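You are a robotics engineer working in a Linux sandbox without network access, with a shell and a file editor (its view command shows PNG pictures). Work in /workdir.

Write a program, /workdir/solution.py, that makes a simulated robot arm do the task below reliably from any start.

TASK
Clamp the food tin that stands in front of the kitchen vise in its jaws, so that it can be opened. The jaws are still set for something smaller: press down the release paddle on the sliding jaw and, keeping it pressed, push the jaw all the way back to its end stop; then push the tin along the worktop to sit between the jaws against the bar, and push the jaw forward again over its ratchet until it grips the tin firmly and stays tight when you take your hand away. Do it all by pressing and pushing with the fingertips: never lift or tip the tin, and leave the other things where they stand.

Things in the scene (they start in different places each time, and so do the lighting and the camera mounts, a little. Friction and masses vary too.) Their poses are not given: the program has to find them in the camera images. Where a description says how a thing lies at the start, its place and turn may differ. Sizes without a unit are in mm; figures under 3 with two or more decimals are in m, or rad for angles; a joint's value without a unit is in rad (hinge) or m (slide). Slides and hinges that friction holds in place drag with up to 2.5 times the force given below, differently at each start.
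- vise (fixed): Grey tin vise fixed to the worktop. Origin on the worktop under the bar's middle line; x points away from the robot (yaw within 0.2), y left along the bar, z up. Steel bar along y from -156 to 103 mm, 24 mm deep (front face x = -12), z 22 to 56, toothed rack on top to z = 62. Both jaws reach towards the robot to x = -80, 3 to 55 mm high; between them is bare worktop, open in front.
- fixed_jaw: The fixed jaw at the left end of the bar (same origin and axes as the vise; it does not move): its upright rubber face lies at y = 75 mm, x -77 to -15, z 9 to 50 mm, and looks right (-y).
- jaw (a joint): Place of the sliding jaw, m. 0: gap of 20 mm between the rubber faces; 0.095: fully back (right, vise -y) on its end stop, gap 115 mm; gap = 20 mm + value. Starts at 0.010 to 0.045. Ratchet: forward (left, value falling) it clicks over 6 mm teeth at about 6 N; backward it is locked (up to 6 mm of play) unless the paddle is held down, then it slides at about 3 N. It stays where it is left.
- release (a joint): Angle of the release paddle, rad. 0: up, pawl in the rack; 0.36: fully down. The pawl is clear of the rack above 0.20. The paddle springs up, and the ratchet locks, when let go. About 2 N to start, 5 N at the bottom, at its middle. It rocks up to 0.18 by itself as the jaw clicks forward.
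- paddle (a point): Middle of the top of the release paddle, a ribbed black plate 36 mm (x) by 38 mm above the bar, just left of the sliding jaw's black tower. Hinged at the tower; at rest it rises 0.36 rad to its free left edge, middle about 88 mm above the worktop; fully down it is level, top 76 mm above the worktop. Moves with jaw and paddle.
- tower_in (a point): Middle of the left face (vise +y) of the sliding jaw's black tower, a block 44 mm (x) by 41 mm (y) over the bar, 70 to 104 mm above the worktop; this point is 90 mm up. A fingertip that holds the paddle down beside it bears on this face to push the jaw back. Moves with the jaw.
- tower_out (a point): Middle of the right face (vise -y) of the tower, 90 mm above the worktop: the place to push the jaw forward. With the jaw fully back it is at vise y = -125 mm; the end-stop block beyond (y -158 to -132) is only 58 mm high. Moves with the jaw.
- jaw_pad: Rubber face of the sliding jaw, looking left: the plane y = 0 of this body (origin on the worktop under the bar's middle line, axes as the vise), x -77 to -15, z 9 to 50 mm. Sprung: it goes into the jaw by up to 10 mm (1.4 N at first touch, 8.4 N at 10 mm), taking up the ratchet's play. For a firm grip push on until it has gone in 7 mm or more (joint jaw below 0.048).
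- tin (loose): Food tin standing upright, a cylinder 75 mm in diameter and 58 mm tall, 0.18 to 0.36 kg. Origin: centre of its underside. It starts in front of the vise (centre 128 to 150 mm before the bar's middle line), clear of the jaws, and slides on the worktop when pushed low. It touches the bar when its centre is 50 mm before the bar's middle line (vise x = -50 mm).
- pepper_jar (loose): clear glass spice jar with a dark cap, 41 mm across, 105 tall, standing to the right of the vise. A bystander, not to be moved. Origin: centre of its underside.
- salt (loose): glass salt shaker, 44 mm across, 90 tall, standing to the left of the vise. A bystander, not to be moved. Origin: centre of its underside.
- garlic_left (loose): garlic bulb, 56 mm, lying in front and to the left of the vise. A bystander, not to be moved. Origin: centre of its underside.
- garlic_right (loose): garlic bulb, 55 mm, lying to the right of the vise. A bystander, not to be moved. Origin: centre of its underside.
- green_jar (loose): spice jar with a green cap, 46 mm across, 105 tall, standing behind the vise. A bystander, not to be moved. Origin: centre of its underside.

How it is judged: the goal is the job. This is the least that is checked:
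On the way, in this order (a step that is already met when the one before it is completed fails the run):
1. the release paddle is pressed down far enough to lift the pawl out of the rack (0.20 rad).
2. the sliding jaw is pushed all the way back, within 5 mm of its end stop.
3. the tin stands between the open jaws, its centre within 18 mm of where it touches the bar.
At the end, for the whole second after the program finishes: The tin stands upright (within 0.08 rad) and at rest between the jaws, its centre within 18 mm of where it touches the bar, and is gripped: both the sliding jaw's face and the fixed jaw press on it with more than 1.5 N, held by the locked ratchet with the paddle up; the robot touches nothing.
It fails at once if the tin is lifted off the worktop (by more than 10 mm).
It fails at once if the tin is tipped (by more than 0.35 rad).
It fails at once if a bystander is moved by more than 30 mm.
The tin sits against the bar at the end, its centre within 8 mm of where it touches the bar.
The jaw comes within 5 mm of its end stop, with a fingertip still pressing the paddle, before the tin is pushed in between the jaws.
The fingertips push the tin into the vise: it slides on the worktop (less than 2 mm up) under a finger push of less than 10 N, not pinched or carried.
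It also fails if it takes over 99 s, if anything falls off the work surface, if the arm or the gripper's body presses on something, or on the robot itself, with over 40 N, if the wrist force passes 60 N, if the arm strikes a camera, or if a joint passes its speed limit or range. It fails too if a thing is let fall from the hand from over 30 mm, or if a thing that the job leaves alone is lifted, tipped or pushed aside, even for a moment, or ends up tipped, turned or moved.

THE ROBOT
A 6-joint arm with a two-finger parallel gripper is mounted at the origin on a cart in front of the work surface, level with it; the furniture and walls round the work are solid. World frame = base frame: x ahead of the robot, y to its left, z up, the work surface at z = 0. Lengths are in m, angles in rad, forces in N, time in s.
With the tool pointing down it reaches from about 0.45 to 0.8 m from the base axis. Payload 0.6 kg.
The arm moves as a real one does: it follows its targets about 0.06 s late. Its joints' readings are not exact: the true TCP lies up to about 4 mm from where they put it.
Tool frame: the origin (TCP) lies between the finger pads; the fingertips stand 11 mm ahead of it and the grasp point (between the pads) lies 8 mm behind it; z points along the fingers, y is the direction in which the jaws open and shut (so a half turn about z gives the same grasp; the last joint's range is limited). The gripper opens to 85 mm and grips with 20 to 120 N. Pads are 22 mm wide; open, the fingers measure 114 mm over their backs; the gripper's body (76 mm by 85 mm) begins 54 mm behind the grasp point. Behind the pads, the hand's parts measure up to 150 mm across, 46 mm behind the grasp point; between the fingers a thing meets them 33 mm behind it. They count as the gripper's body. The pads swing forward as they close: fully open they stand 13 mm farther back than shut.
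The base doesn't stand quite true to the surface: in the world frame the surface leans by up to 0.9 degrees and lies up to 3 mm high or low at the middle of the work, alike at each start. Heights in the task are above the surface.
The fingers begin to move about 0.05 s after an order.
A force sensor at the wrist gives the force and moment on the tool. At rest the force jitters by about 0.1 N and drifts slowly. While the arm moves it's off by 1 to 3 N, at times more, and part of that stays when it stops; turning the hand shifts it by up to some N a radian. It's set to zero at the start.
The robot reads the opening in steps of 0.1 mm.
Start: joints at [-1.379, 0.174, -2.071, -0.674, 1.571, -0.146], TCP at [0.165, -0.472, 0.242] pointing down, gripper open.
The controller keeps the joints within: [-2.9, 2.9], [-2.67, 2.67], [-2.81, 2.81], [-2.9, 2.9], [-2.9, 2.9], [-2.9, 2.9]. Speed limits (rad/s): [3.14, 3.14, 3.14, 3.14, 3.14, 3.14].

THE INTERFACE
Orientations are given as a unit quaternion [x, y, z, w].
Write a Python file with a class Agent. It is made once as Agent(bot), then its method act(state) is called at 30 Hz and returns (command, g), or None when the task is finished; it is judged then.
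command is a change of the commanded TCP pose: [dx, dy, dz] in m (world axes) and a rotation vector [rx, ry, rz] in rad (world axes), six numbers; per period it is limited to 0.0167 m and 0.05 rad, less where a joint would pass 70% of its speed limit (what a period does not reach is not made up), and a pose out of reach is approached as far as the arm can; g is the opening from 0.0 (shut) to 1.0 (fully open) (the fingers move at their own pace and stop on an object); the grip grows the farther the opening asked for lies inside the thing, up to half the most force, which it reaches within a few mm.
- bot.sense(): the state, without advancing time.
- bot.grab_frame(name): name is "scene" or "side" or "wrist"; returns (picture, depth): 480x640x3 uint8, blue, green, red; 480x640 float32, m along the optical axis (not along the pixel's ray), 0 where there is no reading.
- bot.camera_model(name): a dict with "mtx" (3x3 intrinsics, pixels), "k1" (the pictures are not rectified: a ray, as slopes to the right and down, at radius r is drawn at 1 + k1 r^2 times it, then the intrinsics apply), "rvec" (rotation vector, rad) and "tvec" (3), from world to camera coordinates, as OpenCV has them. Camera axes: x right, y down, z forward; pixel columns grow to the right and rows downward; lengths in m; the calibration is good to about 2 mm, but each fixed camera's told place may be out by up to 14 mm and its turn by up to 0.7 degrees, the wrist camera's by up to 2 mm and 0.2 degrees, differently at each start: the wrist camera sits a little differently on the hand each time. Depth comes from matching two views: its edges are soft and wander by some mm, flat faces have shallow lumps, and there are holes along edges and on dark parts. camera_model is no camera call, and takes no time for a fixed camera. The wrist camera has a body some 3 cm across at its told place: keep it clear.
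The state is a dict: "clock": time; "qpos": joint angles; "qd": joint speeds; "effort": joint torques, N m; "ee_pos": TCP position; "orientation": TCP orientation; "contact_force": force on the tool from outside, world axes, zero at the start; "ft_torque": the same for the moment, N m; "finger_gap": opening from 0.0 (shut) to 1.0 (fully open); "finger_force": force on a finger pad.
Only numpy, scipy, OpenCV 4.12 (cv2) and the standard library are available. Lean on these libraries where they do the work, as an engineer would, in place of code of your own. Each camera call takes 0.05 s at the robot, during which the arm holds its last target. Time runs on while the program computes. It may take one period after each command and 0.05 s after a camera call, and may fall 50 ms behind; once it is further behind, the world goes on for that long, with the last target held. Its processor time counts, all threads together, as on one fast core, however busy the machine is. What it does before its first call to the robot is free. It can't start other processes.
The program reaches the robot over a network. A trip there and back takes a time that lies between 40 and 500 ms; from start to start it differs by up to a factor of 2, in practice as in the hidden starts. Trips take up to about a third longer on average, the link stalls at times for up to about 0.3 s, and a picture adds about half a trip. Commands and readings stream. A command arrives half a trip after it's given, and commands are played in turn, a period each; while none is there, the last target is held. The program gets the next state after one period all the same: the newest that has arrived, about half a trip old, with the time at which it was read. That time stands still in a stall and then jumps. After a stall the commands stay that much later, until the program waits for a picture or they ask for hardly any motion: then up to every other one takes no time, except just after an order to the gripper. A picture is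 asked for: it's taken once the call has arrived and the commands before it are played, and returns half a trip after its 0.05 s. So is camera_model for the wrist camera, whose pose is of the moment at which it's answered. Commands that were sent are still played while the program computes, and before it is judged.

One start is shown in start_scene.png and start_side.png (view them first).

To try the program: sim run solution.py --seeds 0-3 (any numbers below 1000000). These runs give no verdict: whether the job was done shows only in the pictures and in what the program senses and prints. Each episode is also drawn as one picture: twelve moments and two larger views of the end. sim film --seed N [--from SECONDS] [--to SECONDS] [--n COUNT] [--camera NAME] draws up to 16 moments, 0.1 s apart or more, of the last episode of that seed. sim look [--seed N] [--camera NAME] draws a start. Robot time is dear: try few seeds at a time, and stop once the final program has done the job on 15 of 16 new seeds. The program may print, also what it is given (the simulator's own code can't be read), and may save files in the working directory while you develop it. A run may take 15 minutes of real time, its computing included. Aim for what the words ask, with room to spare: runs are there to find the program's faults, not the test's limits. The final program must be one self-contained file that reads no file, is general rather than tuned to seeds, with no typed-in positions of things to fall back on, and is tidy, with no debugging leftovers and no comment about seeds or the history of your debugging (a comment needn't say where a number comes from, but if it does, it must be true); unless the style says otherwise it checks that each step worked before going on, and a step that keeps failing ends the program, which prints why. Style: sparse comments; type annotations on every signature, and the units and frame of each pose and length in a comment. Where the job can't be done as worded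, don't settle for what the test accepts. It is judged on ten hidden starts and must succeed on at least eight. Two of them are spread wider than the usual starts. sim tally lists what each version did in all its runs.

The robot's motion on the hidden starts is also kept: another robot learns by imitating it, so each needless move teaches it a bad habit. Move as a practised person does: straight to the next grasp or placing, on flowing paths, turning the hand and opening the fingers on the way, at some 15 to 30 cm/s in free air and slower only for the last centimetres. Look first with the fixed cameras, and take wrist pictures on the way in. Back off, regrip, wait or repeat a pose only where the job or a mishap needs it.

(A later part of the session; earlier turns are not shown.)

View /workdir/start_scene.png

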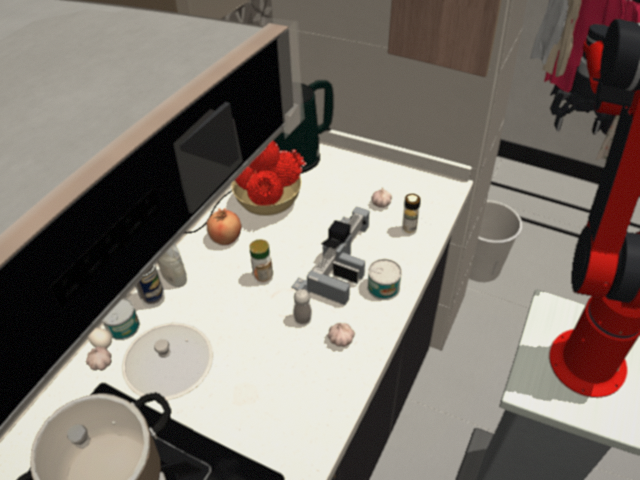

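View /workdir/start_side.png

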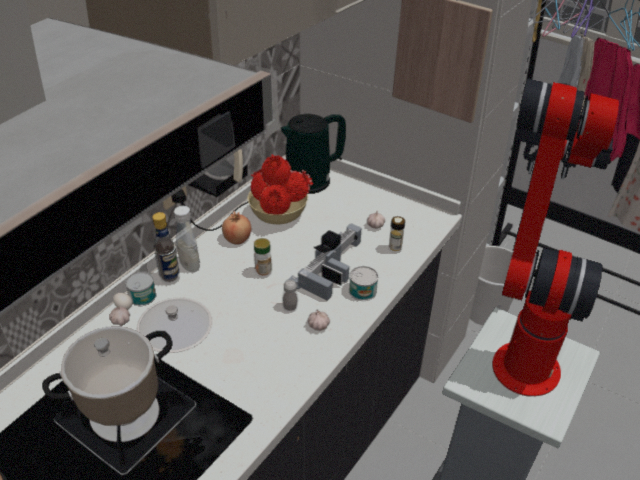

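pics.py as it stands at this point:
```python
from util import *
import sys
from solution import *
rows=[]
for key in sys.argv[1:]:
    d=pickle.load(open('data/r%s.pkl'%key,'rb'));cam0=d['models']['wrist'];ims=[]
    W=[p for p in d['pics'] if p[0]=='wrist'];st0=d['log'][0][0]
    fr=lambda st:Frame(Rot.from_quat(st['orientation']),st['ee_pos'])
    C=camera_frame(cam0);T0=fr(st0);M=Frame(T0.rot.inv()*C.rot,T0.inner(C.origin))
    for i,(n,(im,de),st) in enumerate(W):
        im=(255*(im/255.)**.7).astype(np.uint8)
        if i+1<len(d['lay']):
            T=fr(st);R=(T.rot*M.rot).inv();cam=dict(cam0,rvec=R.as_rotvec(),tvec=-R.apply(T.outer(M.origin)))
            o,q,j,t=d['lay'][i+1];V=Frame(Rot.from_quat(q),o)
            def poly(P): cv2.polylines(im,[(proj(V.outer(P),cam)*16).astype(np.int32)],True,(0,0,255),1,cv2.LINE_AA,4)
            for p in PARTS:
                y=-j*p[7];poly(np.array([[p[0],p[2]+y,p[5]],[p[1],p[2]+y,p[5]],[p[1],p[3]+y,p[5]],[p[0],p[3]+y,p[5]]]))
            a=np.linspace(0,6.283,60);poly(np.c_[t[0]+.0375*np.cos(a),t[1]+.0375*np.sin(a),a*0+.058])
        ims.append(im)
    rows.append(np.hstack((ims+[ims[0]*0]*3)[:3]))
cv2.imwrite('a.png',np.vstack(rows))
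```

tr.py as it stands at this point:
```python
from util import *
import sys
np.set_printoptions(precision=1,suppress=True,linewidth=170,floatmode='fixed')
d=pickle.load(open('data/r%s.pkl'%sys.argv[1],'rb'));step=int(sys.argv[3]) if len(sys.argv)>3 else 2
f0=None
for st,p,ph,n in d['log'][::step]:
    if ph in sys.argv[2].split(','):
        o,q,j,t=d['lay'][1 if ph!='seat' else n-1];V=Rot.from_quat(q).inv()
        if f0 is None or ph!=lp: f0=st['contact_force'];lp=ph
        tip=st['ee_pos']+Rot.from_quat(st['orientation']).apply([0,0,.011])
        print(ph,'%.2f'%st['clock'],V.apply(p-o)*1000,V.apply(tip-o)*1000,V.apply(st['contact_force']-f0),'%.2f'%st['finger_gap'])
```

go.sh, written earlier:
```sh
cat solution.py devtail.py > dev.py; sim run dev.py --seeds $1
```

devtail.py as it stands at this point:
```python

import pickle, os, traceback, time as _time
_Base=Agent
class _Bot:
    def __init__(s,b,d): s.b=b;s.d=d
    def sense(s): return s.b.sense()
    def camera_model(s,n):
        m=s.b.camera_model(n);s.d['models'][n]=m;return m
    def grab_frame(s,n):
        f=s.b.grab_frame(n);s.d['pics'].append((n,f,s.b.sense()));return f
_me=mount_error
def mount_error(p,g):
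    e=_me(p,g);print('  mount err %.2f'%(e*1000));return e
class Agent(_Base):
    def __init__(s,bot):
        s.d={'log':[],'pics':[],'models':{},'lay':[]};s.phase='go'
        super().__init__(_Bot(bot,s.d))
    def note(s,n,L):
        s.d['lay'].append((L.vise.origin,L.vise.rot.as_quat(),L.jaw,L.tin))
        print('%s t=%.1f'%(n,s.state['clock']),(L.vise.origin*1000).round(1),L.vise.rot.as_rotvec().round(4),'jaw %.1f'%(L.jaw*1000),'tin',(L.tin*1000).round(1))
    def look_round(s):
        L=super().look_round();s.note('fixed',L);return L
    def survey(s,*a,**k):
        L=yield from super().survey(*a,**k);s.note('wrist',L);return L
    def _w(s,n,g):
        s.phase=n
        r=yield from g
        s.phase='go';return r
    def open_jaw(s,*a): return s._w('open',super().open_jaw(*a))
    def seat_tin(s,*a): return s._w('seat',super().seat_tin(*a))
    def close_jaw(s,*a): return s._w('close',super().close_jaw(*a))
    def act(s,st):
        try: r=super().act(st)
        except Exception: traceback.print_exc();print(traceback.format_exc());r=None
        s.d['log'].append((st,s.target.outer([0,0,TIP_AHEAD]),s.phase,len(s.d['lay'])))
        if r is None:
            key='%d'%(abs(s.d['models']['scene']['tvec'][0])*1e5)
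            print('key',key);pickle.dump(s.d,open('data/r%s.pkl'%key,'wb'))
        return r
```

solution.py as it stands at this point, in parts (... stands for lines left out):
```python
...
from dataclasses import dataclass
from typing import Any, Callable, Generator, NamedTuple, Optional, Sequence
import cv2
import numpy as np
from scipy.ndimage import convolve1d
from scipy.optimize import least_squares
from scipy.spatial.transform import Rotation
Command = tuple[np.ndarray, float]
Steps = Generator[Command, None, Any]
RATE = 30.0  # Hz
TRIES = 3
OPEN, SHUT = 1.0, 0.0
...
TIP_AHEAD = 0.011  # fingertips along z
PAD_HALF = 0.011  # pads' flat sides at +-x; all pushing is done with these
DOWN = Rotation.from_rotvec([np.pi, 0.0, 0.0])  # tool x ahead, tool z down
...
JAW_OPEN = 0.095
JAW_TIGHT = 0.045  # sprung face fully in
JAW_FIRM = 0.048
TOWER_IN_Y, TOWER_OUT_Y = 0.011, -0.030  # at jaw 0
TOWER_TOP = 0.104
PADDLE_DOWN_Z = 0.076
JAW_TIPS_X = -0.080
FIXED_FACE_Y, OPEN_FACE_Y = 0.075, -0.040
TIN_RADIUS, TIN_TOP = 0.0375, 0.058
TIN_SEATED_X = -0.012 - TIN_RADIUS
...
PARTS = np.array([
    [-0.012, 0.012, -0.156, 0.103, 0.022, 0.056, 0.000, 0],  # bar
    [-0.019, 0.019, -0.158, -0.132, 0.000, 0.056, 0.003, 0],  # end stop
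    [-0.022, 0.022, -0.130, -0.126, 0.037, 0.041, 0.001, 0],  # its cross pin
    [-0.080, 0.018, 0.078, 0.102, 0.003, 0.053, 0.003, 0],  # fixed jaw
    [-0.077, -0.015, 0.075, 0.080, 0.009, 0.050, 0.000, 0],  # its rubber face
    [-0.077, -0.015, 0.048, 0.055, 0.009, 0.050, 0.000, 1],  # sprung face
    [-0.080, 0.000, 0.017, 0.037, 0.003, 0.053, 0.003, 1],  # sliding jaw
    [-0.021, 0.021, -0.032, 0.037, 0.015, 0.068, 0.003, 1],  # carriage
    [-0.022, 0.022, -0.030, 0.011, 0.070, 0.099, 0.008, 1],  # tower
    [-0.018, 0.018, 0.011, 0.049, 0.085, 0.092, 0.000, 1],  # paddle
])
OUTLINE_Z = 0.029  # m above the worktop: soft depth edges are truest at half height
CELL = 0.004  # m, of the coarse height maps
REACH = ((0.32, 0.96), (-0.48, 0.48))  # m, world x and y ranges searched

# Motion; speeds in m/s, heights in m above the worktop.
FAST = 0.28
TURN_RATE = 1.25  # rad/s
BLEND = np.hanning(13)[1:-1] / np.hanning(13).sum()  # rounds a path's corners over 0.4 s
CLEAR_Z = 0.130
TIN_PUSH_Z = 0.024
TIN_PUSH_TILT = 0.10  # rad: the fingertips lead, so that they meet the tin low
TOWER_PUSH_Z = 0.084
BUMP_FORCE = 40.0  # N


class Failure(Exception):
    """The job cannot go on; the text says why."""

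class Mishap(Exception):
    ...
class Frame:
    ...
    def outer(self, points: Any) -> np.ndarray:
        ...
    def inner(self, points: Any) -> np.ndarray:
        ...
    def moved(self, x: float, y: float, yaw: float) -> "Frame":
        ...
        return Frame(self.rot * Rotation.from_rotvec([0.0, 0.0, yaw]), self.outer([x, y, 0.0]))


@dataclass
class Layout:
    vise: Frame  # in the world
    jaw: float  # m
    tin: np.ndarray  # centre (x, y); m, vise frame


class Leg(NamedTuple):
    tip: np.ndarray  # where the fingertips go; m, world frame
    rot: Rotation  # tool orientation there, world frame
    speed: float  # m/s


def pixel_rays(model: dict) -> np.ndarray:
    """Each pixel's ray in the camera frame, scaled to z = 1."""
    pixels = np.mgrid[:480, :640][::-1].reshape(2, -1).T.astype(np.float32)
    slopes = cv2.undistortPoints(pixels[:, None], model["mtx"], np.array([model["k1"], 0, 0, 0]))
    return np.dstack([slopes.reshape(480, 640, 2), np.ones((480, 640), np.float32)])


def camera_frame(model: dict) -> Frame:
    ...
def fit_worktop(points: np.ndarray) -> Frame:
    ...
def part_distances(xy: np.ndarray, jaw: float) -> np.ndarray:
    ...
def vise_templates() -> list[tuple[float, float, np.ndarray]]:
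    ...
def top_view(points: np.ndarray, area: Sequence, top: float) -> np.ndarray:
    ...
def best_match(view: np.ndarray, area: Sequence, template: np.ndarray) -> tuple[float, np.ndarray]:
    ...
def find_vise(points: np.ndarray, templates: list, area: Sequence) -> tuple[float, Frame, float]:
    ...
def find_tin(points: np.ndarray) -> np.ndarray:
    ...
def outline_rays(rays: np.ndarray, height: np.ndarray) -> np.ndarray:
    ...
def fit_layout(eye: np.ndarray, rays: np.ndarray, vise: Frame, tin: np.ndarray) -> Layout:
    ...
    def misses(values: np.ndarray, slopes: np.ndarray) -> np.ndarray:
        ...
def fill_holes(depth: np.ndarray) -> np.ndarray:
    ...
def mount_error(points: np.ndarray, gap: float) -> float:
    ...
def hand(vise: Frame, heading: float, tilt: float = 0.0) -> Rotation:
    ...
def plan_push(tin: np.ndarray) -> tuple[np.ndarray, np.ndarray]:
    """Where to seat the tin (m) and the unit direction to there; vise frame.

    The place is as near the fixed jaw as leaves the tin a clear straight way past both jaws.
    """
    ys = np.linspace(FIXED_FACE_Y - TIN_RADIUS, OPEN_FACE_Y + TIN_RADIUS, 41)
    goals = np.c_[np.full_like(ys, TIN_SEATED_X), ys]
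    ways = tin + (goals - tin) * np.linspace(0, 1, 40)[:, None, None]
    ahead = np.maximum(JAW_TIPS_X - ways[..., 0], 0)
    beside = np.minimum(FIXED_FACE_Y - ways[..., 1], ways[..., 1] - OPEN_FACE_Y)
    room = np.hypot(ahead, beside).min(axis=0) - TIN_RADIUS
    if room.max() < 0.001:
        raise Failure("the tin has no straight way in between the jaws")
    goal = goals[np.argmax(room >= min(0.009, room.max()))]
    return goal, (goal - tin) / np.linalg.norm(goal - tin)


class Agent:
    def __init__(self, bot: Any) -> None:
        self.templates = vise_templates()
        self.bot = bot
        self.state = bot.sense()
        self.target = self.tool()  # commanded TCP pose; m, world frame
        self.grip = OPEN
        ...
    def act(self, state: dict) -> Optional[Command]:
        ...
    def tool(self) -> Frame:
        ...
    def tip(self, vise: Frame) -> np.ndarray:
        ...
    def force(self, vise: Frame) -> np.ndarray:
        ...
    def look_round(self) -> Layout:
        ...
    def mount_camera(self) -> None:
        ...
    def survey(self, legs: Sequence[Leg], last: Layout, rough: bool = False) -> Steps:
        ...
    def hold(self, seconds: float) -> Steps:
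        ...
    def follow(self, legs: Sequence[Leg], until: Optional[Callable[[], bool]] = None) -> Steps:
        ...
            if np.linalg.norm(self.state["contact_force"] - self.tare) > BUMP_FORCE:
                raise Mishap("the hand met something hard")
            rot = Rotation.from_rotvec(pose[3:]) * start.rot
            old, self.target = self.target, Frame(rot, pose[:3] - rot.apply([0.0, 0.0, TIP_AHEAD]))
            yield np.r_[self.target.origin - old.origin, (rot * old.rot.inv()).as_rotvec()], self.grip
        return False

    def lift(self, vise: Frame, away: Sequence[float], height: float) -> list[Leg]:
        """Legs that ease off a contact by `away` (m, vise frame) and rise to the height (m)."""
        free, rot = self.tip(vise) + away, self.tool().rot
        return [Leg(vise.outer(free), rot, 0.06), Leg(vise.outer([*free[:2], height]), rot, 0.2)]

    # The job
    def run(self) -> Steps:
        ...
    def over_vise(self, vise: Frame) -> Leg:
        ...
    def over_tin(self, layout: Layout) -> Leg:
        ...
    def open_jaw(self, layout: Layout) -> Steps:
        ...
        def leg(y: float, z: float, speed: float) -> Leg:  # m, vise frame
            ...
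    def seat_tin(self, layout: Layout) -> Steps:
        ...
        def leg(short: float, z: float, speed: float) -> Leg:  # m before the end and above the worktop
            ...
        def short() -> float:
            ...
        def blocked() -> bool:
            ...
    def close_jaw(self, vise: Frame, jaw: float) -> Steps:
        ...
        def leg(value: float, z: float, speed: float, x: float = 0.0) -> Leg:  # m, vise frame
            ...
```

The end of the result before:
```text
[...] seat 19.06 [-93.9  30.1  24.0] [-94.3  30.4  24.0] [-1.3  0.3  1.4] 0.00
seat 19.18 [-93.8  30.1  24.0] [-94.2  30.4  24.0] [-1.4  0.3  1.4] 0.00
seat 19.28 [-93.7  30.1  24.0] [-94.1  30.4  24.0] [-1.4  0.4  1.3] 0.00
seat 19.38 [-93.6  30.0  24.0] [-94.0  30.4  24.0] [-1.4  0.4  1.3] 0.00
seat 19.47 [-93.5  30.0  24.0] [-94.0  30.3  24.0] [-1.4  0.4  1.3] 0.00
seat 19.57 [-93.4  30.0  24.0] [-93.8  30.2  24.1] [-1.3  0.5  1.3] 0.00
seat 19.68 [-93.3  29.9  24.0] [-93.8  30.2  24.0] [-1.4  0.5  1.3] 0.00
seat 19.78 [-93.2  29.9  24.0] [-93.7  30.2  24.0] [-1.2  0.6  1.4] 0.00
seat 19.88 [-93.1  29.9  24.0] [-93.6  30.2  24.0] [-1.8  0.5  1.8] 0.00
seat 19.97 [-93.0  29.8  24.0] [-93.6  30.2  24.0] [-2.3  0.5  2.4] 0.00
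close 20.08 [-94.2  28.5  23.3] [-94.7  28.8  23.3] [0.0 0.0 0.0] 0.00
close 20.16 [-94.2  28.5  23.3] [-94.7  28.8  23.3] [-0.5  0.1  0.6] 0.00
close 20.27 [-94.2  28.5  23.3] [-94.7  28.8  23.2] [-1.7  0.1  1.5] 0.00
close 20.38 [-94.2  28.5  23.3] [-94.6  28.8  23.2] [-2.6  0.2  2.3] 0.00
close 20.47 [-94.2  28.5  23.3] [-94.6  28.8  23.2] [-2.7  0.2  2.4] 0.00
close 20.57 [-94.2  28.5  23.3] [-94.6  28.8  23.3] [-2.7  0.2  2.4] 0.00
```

```bash
cd /workdir; python3 pics.py 51904; sim film --seed 0 --from 14.4 --to 20 --n 12 --camera wrist
```

View /workdir/a.png

View /workdir/pics/part_0_0.png

```text
picture: /workdir/pics/part_1_0.png
```

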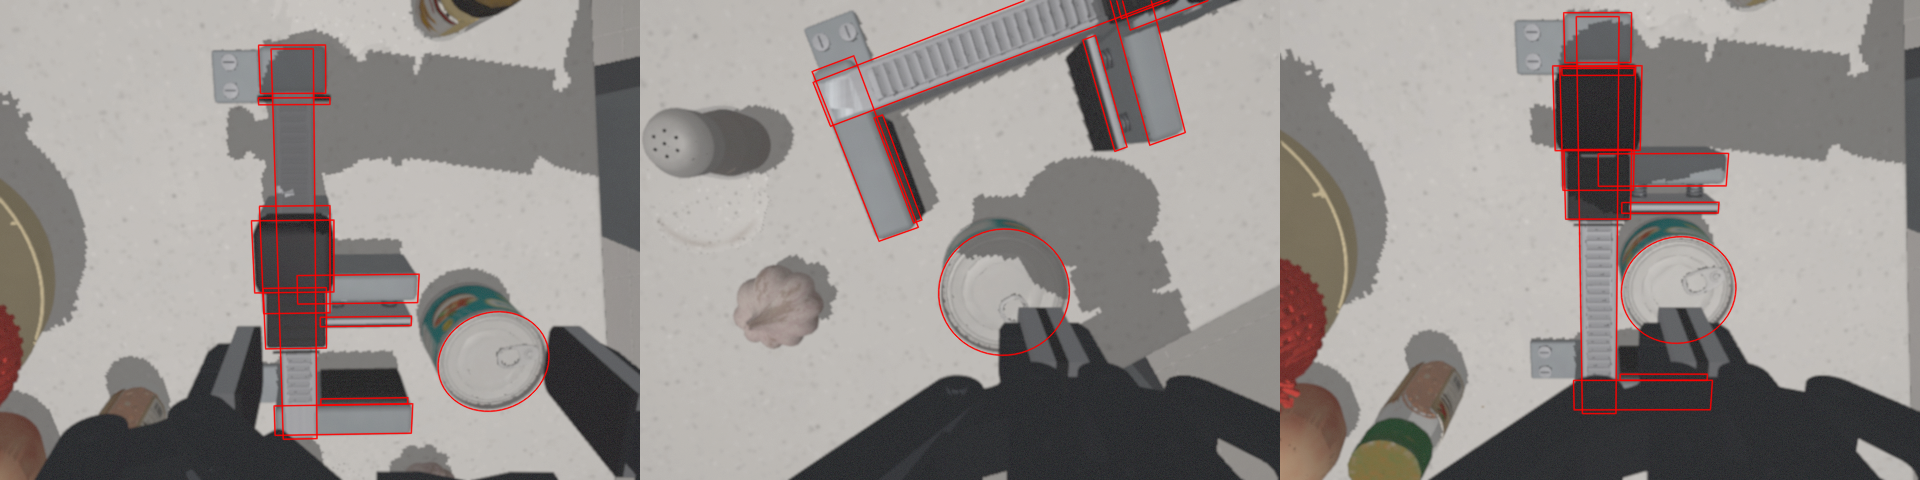

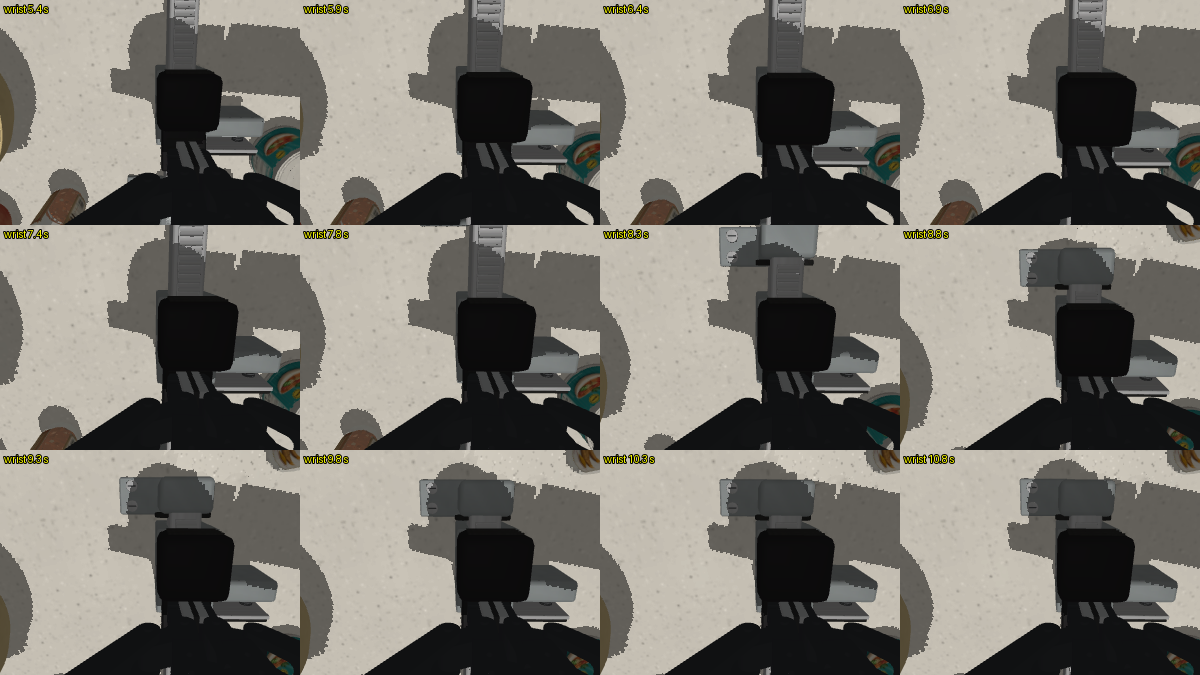

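View /workdir/pics/part_1_0.png

```bash
cd /workdir; python3 -c "
import cv2
a=cv2.imread('a.png');cv2.imwrite('b.png',cv2.resize(a[20:420,1480:1800],None,fx=3,fy=3,interpolation=cv2.INTER_CUBIC))"; python3 tr.py 51904 go 3 | tail -45
```

View /workdir/b.png

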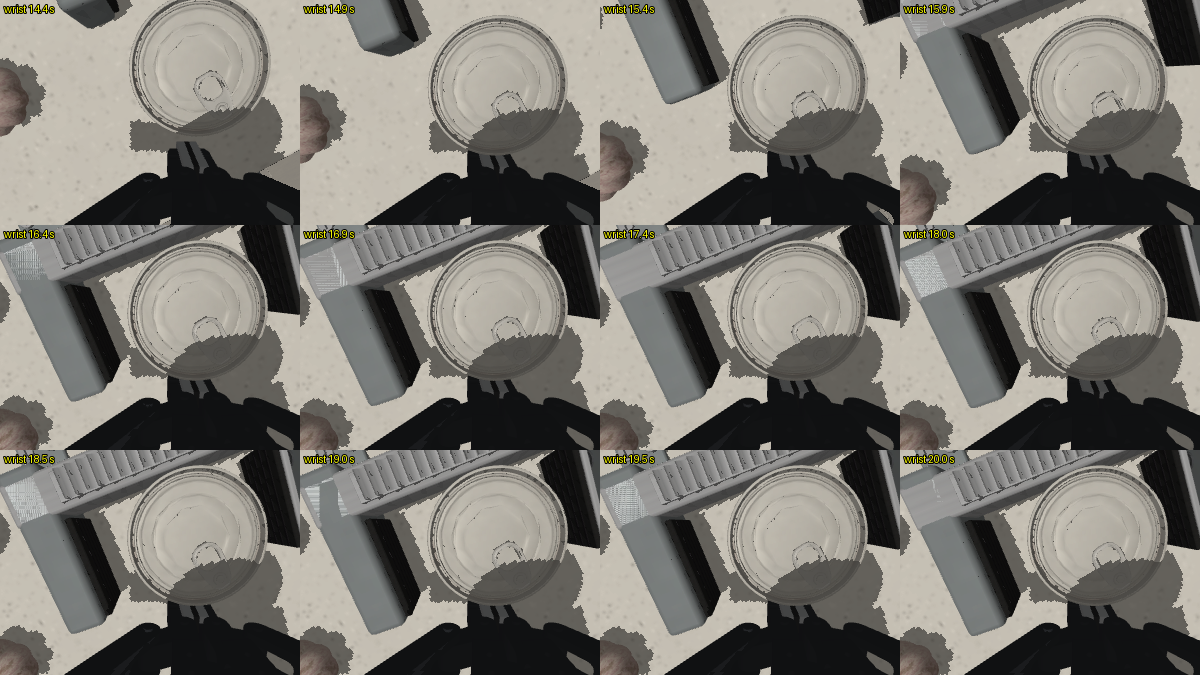

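```text
go 10.12 [  0.1 -84.4  74.0] [  1.1 -74.1  74.3] [-3.1 15.5 12.3] 0.00
go 10.22 [  0.3 -82.0  76.5] [  1.1 -74.1  74.3] [-4.6 17.9 13.6] 0.00
go 10.30 [  0.6 -78.3  80.8] [  1.2 -74.1  74.4] [-5.2 19.3 14.4] 0.00
go 10.40 [  1.0 -74.9  87.8] [  1.1 -74.1  74.3] [-6.4 21.5 15.5] 0.00
go 10.52 [  0.5 -72.7 100.7] [  1.1 -74.1  74.4] [-6.5 21.9 15.9] 0.00
go 10.62 [ -3.8 -68.3 113.9] [  0.9 -74.0  74.5] [ 4.3 18.9  4.7] -0.00
go 10.72 [-12.8 -59.7 121.6] [  0.1 -74.0  75.3] [12.7 12.2 -6.6] -0.00
go 10.82 [-23.6 -49.3 126.8] [ -1.8 -74.0  78.2] [ 4.8  5.5 -6.3] -0.00
go 10.92 [-34.4 -38.9 132.0] [ -3.4 -74.0  85.8] [ 1.2  1.8 -3.9] 0.00
go 11.01 [-45.3 -28.5 137.2] [ -2.6 -74.0 101.6] [ 1.1 -0.9 -0.2] 0.00
go 11.12 [-56.1 -18.1 142.4] [ -7.3 -68.2 118.5] [ 0.7 -1.1  1.1] 0.00
go 11.19 [-66.9  -7.7 147.6] [-15.0 -61.3 121.6] [-0.5  0.3 -0.7] 0.00
go 11.32 [-77.7   2.7 152.8] [-29.4 -47.7 127.1] [-0.4 -0.7 -0.1] 0.00
go 11.42 [-88.6  13.1 158.0] [-40.0 -37.3 132.5] [ 0.3 -1.1 -1.6] 0.00
go 11.52 [-98.7  22.8 162.8] [-50.7 -26.8 137.9] [-0.2 -0.3 -1.2] 0.00
go 11.62 [-106.0   29.8  166.4] [-61.4 -16.4 143.3] [-0.6 -0.7 -0.0] 0.00
go 11.71 [-110.2   33.9  168.4] [-71.2  -6.9 148.3] [-0.5 -0.4  0.1] 0.00
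go 11.82 [-112.7   36.2  169.6] [-83.7   5.2 154.5] [-1.6 -0.8  0.1] 0.00
go 11.92 [-113.6   37.1  170.0] [-93.4  14.8 159.3] [ 0.3 -0.0  0.4] 0.00
go 11.98 [-113.6   37.1  170.0] [-99.9  21.2 162.6] [-0.6  0.1 -0.0] 0.00
go 12.12 [-113.6   37.1  170.0] [-108.6   29.8  166.9] [-0.9 -0.1 -0.0] 0.00
go 20.68 [-94.2  28.1  23.4] [-94.6  28.8  23.2] [-6.6  0.9  5.1] 0.00
go 20.77 [-94.3  25.7  24.0] [-94.6  28.8  23.2] [-6.7  1.0  5.2] 0.00
go 20.88 [-94.4  21.6  28.0] [-94.6  28.8  23.3] [-6.6  0.9  5.2] 0.00
go 20.97 [-94.5  19.2  40.3] [-94.6  28.8  23.2] [-6.6  0.9  5.1] 0.00
go 21.07 [-94.6  18.8  59.1] [-94.6  28.8  23.2] [-6.7  1.1  5.3] 0.00
go 21.18 [-94.6  18.8  79.1] [-94.6  28.6  23.3] [-7.9  4.8  6.5] -0.00
go 21.26 [-94.5  18.8  99.0] [-95.3  25.3  23.5] [-2.9  1.7 -0.4] 0.00
go 21.37 [-93.9  18.3 117.8] [-96.4  19.8  30.7] [-2.4  0.0 -2.5] 0.00
go 21.46 [-90.9  15.9 131.5] [-96.4  18.7  44.9] [-4.5  0.5 -2.0] -0.00
go 21.57 [-85.2  11.5 140.0] [-94.4  18.4  69.6] [-1.0  0.9  0.0] 0.00
go 21.68 [-78.9   6.4 146.9] [-94.2  18.3  90.2] [-1.0  0.3 -0.3] 0.00
go 21.77 [-72.5   1.4 153.8] [-95.1  18.2 109.4] [-1.0  0.9 -0.3] 0.00
go 21.88 [-66.0  -3.7 160.7] [-93.0  17.4 126.4] [-0.9  0.1  0.8] 0.00
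go 21.97 [-59.6  -8.7 167.6] [-89.0  14.2 136.3] [-1.5  0.7  0.6] 0.00
go 22.07 [-53.2 -13.8 174.5] [-82.9   8.7 143.2] [-0.3 -0.3  0.2] 0.00
go 22.18 [-46.8 -18.8 181.4] [-76.8   3.4 149.5] [-0.4  0.4 -0.9] 0.00
go 22.26 [-40.5 -23.9 188.3] [-71.5  -0.9 155.1] [-0.8  0.0  0.4] 0.00
go 22.37 [-34.6 -28.5 194.6] [-64.7  -6.3 162.3] [-0.6  1.4 -0.6] 0.00
go 22.48 [-30.3 -31.9 199.3] [-57.3 -12.2 170.2] [-0.7 -0.1  0.0] 0.00
go 22.57 [-27.3 -34.3 202.6] [-52.1 -16.4 175.7] [-0.4  0.4  0.4] 0.00
go 22.68 [-25.5 -35.7 204.5] [-44.7 -22.3 183.6] [-0.1 -0.4  0.3] 0.00
go 22.77 [-25.0 -36.1 205.0] [-39.0 -26.9 189.7] [ 0.3 -0.4 -0.3] 0.00
go 22.87 [-25.0 -36.1 205.0] [-34.0 -30.8 195.4] [ 1.2  0.9 -0.2] 0.00
go 22.98 [-25.0 -36.1 205.0] [-29.9 -33.8 200.2] [-0.1 -0.2 -0.5] 0.00
```

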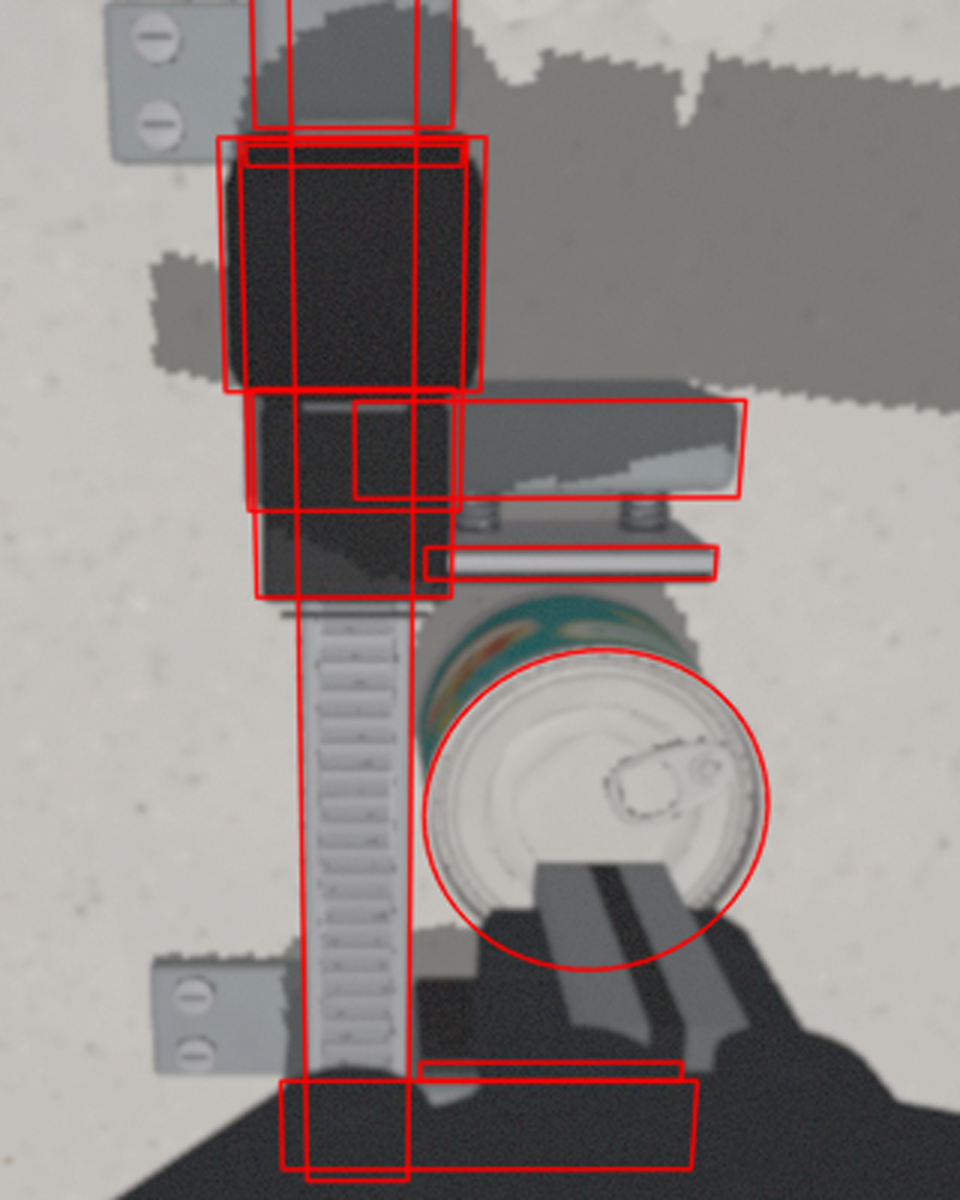

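```bash
cd /workdir; python3 - <<'E'
s=open('solution.py').read()
a=s.index('    def lift(self')
s=s[:a]+'''    def lift(self, vise: Frame, ease: Any, away: Any, height: float) -> list[Leg]:
        """Legs that take the load off a contact and rise to the height.

        ease and away: the two legs' offsets from the measured fingertips; all in m, vise frame.
        """
        tip, rot = self.tip(vise), self.target.rot
        top = [*(tip[:2] + away), max(tip[2], height)]
        return [Leg(vise.outer(tip + ease), rot, 0.045), Leg(vise.outer(top), rot, 0.2)]

    # The job

    def run(self) -> Steps:
        self.mount_camera()
        layout = self.look_round()
        layout = yield from self.survey([over_vise(layout.vise, FIRST_VIEW)], layout, rough=True)
        self.grip = SHUT
        for _ in range(TRIES):
            try:
                yield from self.clamp_tin(layout)
                print("The tin is clamped against the bar.")
                return
            except Mishap as mishap:
                why = str(mishap)
            print(f"Mishap: {why}.")
            push = self.force(layout.vise)
            ease = 0.008 * push / max(np.linalg.norm(push), 4.0)
            legs = [*self.lift(layout.vise, ease, ease[:2], CLEAR_Z), over_vise(layout.vise, LAST_VIEW)]
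            layout = yield from self.survey(legs, layout)
        raise Failure(f"{why}, after {TRIES} tries")

    def clamp_tin(self, layout: Layout) -> Steps:
        """Do what the layout shows is still to do, checking each step."""
        rail, legs = layout.vise, []
        if not layout.seated:
            if not layout.open:
                rail = yield from self.open_jaw(layout)
                legs = self.lift(rail, [0.0, -0.001, 0.002], [0.0, 0.002], 0.12)
            layout = yield from self.survey([*legs, over_tin(layout)], layout)
            if not layout.open:
                raise Mishap("the jaw did not stay open")
            way = yield from self.seat_tin(layout)
            legs = self.lift(layout.vise, [*(-0.008 * way), 0.0], -0.014 * way, 0.085)
        yield from self.close_jaw(legs, rail, layout.jaw)
        legs = self.lift(rail, [0.0, -0.004, 0.0], [0.0, -0.012], 0.12)
        layout = yield from self.survey([*legs, over_vise(rail, LAST_VIEW)], layout)
        if not layout.seated:
            raise Mishap("the tin is not against the bar")
        if layout.jaw > JAW_FIRM + 0.003:
            raise Mishap("the jaw did not stay tight")

    def open_jaw(self, layout: Layout) -> Steps:
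        """Press the paddle and push the jaw to its end stop; returns the vise frame as felt."""
        vise = layout.vise

        def leg(y: float, z: float, speed: float) -> Leg:  # m, vise frame
            return Leg(vise.outer([0.0, y, z]), hand(vise, ALONG_BAR), speed)

        def bottomed() -> bool:
            # Sideways drag on the paddle's top makes it harder to press, by about half as much.
            return self.tip(vise)[2] < TOWER_TOP and self.force(vise) @ [0.0, -0.5, 1.0] > 7.0

        y = TOWER_IN_Y - layout.jaw + PAD_HALF + 0.004
        press = [leg(y + 0.003, 0.118, 0.2), leg(y, 0.090, 0.1), leg(y, PADDLE_DOWN_Z, 0.035),
                 leg(y, PADDLE_DOWN_Z - 0.014, 0.004)]
        down = yield from self.follow(press, bottomed)
        z = self.tip(vise)[2]
        if not down or z > PADDLE_DOWN_Z + 0.003:
            raise Mishap("the paddle did not go down to its stop")

        end = TOWER_IN_Y - JAW_OPEN + PAD_HALF
        slide = [leg(y - 0.002, z, 0.025), leg(end + 0.008, z, 0.07), leg(end - 0.002, z, 0.03),
                 leg(end - 0.018, z, 0.01)]
        stopped = yield from self.follow(slide, lambda: self.force(vise)[1] > 12.0)
        short = self.tip(vise)[1] - end
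        if not stopped or short > 0.004:
            raise Mishap("the jaw did not reach its end stop")
        return vise.moved(0.0, short, 0.0)

    def seat_tin(self, layout: Layout) -> Steps:
        """Push the tin straight in until it is felt to touch the bar; returns the direction."""
        vise = layout.vise
        goal, way = plan_push(layout.tin)
        rot = hand(vise, np.arctan2(way[1], way[0]), TIN_PUSH_TILT)
        end = goal - (TIN_RADIUS + PAD_HALF) * way  # fingertips when seated; m, vise frame
        length = np.linalg.norm(goal - layout.tin)
        drag: list[float] = []

        def leg(short: float, z: float, speed: float) -> Leg:  # m before the end, m up
            return Leg(vise.outer([*(end - short * way), z]), rot, speed)

        def short() -> float:
            return float((end - self.tip(vise)[:2]) @ way)

        def blocked() -> bool:
            if self.tip(vise)[2] > TIN_TOP:
                return False
            push = -self.force(vise)[:2] @ way
            if 0.002 < short() < 0.03:
                drag.append(push)
            return push > (np.median(drag) + 1.5 if drag and short() < 0.003 else 7.0)

        # The arm is stiff this way and news of the touch comes late, hence the last creep.
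        z = TIN_PUSH_Z
        legs = [leg(length + 0.014, 0.085, 0.22), leg(length + 0.012, z, 0.14), leg(length - 0.003, z, 0.035),
                leg(0.010, z, 0.065), leg(0.003, z, 0.025), leg(0.001, z, 0.007), leg(-0.005, z, 0.001)]
        touched = yield from self.follow(legs, blocked)
        if not touched or short() > 0.004:
            raise Mishap("the tin did not reach the bar")
        return way

    def close_jaw(self, before: Sequence[Leg], vise: Frame, jaw: float) -> Steps:
        """After the legs before, push the jaw on from its value (m) until the sprung face is in."""

        def leg(value: float, z: float, speed: float, x: float = 0.0) -> Leg:  # m, vise frame
            return Leg(vise.outer([x, TOWER_OUT_Y - PAD_HALF - value, z]), hand(vise, ALONG_BAR), speed)

        def felt_jaw() -> float:
            return TOWER_OUT_Y - PAD_HALF - self.tip(vise)[1]

        def tight() -> bool:
            x, _, z = self.tip(vise)
            at_tower = abs(x) < 0.02 and z < TOWER_TOP
            return at_tower and (self.force(vise)[1] < -22.0 or felt_jaw() < JAW_TIGHT + 0.001)

        z = TOWER_PUSH_Z
        legs = [*before, leg(jaw + 0.014, CLEAR_Z, FAST, -0.008), leg(jaw + 0.010, z, 0.12),
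                leg(min(jaw, 0.055), z, 0.05), leg(JAW_TIGHT - 0.003, z, 0.03), leg(JAW_TIGHT - 0.02, z, 0.01)]
        yield from self.follow(legs, tight)
        if felt_jaw() > JAW_FIRM:
            raise Mishap("the jaw did not close far enough")
'''
s=s.replace('''class Agent:''','''def over_vise(vise: Frame, place: Sequence[float]) -> Leg:
    """To a view from the fingertips' place (m, vise frame)."""
    return Leg(vise.outer(place), hand(vise, ALONG_BAR), FAST)


def over_tin(layout: Layout) -> Leg:
    """To a view of the tin and the bar, with the hand already turned for the push."""
    goal, way = plan_push(layout.tin)
    rot = hand(layout.vise, np.arctan2(way[1], way[0]), TIN_PUSH_TILT)
    return Leg(layout.vise.outer([*(goal - 0.068 * way), 0.17]), rot, FAST)


class Agent:''')
s=s.replace('''    tin: np.ndarray  # centre (x, y); m, vise frame
''','''    tin: np.ndarray  # centre (x, y); m, vise frame

    @property
    def open(self) -> bool:
        return self.jaw > JAW_OPEN - 0.007

    @property
    def seated(self) -> bool:
        return self.tin[0] > TIN_SEATED_X - 0.005
''')
s=s.replace("CLEAR_Z = 0.130\n","""CLEAR_Z = 0.130
FIRST_VIEW, LAST_VIEW = (-0.025, -0.035, 0.205), (-0.070, -0.025, 0.195)  # fingertips; m, vise frame
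ALONG_BAR = -np.pi / 2  # rad, vise frame: the heading that turns the pads' sides to the tower
""")
s=s.replace("room >= min(0.009","room >= min(0.007").replace("room.max() < 0.001","room.max() < -0.002")
open('solution.py','w').write(s)
t=open('devtail.py').read()
t=t.replace("    def act(s,st):","""    def follow(s,legs,until=None):
        r=yield from super().follow(legs,until)
        if until is not None:
            o,q,j,t=s.d['lay'][-1 if s.phase=='seat' else 1];V=Frame(Rotation.from_quat(q),o);x=''
            if s.phase=='seat':
                g,w=plan_push(t);x='goal y %.1f short %.2f'%(g[1]*1000,1000*(g-.0485*w-s.tip(V)[:2])@w)
            print('   ',s.phase,r,'t=%.1f'%s.state['clock'],(s.tip(V)*1000).round(1),s.force(V).round(1),x)
            s.d.setdefault('ev',[]).append((s.phase,len(s.d['log']),s.tip(V),s.tare))
        return r
    def act(s,st):""").replace("import pickle","np.set_printoptions(suppress=True)\nimport pickle")
t=t.replace("            print('key',key)","""            for ph,i,_,tare in s.d.get('ev',[]):
                F=np.array([l[0]['contact_force']-tare for l in s.d['log'][i-(70 if ph=='seat' else 5):i+25]]);print('    peak',ph,'%.1f'%np.linalg.norm(F,axis=1).max(),end='')
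            print(' key',key)""")
open('devtail.py','w').write(t)
E
sh go.sh 0-2
```

```text
seed 0: ran (27.11 s, 0.52 s of it while the program computed)
  peaks (forces smoothed over 0.04 s; joint_speed as a share of its limit): {'wrist_N': 24.9, 'joint_speed': 0.34}
  printed:
    fixed t=0.2 [606.  -98.   -8.5] [-0.0024  0.0053 -0.21  ] jaw 34.0 tin [-130.   46.]
      mount err -0.06
    wrist t=4.2 [623.9 -91.5   1.7] [-0.0075 -0.0086 -0.204 ] jaw 35.7 tin [-132.3   43.7]
        open True t=7.3 [ 1.5 -7.7 73. ] [-3.2  5.7  9.8] 
        open True t=9.6 [  1.8 -74.1  74.8] [-2.4 12.2 10.9] 
      mount err -0.20
    wrist t=12.5 [622.7 -92.2   0.5] [-0.0043 -0.0047 -0.2012] jaw 95.9 tin [-132.5   44. ]
        seat True t=18.5 [-95.   33.   23.9] [-2.7  0.4  2.6] goal y 19.5 short -1.05
        close True t=23.1 [  0.  -87.9  84.6] [  6.2 -17.7  -5. ] 
      mount err -0.01
    wrist t=25.6 [622.6 -92.6   1.6] [-0.0071 -0.0081 -0.1999] jaw 46.7 tin [-49.5  39.9]
    The tin is clamped against the bar.
        peak open 22.9    peak open 25.2    peak seat 8.3    peak close 25.2 key 51904
seed 1: ran (26.53 s, 0.51 s of it while the program computed)
  peaks (forces smoothed over 0.04 s; joint_speed as a share of its limit): {'wrist_N': 28.34, 'joint_speed': 0.37}
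  printed:
    fixed t=0.1 [682.  -34.  -13.1] [-0.0038 -0.0032  0.07  ] jaw 8.0 tin [-142.   34.]
      mount err -0.07
    wrist t=4.3 [675.4 -38.9  -0.1] [-0.0067 -0.0053  0.0433] jaw 13.0 tin [-143.2   34.5]
        open True t=7.2 [ 2.  14.8 74.1] [-3.7  5.4  9.9] 
        open True t=9.8 [  2.3 -74.   76.5] [-6.  12.6 13. ] 
      mount err 0.10
    wrist t=12.6 [673.2 -38.2  -1. ] [-0.007  -0.0024  0.0432] jaw 96.5 tin [-142.7   33.4]
        seat True t=18.3 [-97.2  31.1  23.8] [-2.7  0.3  1. ] goal y 28.5 short -0.69
        close True t=22.9 [ -0.8 -87.9  84.5] [  9.1 -18.2  -9.2] 
      mount err 0.11
    wrist t=25.1 [674.2 -37.9  -0.6] [-0.0071 -0.0042  0.0455] jaw 49.8 tin [-49.4  38. ]
    The tin is clamped against the bar.
        peak open 19.7    peak open 28.7    peak seat 6.7    peak close 27.8 key 56757
seed 2: ran (34.75 s, 0.84 s of it while the program computed)
  peaks (forces smoothed over 0.04 s; joint_speed as a share of its limit): {'wrist_N': 23.14, 'joint_speed': 0.37}
  printed:
    fixed t=0.1 [682.   54.  -20.8] [-0.0009 -0.0044 -0.07  ] jaw 34.0 tin [-134.    6.]
      mount err -0.90
    wrist t=4.2 [682.6  41.9  -3. ] [-0.0071 -0.0027 -0.1159] jaw 29.6 tin [-136.9    8.1]
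        open True t=6.6 [ 1.8 -0.8 76.1] [-4.4  5.6 10.1] 
        open True t=9.0 [  2.3 -74.1  78.8] [ 1.  12.1  7.1] 
      mount err -0.69
    wrist t=12.0 [683.   39.9  -3.5] [-0.0089 -0.0032 -0.1168] jaw 96.5 tin [-136.3    7.4]
        seat True t=16.9 [-96.4  17.7  23.9] [-3.6 -0.6  2. ] goal y 29.5 short -0.12
        close True t=22.1 [ -0.2 -87.9  84.1] [ -1.8 -18.9  -1.2] 
      mount err -0.70
    wrist t=24.2 [681.4  39.6  -3.7] [-0.0072 -0.0014 -0.1116] jaw 46.2 tin [-116.3    5.5]
    Mishap: the tin is not against the bar.
      mount err -0.71
    wrist t=25.5 [681.8  39.8  -3.5] [-0.0072 -0.0019 -0.1103] jaw 46.5 tin [-116.3    6. ]
        open True t=26.8 [  0.7 -21.4  86. ] [-4.7  2.2  9. ] 
    Mishap: the paddle did not go down to its stop.
      mount err -0.78
    wrist t=28.8 [681.6  39.5  -3.5] [-0.0074 -0.0018 -0.111 ] jaw 50.3 tin [-49.4  39.9]
        close True t=31.2 [  0.4 -88.4  84.6] [ -0.2 -11.8  -0.2] 
      mount err -0.80
    wrist t=33.3 [681.6  39.4  -3.3] [-0.0072 -0.0021 -0.111 ] jaw 46.3 tin [-49.2  40.7]
    The tin is clamped against the bar.
        peak open 18.3    peak open 17.1    peak seat 7.3    peak close 23.9    peak open 10.4    peak close 18.4 key 52601
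seed 0 drawn, picture: /workdir/pics/film_10_0.png
seed 1 drawn, picture: /workdir/pics/film_10_1.png
seed 2 drawn, picture: /workdir/pics/film_10_2.png
3 run
```

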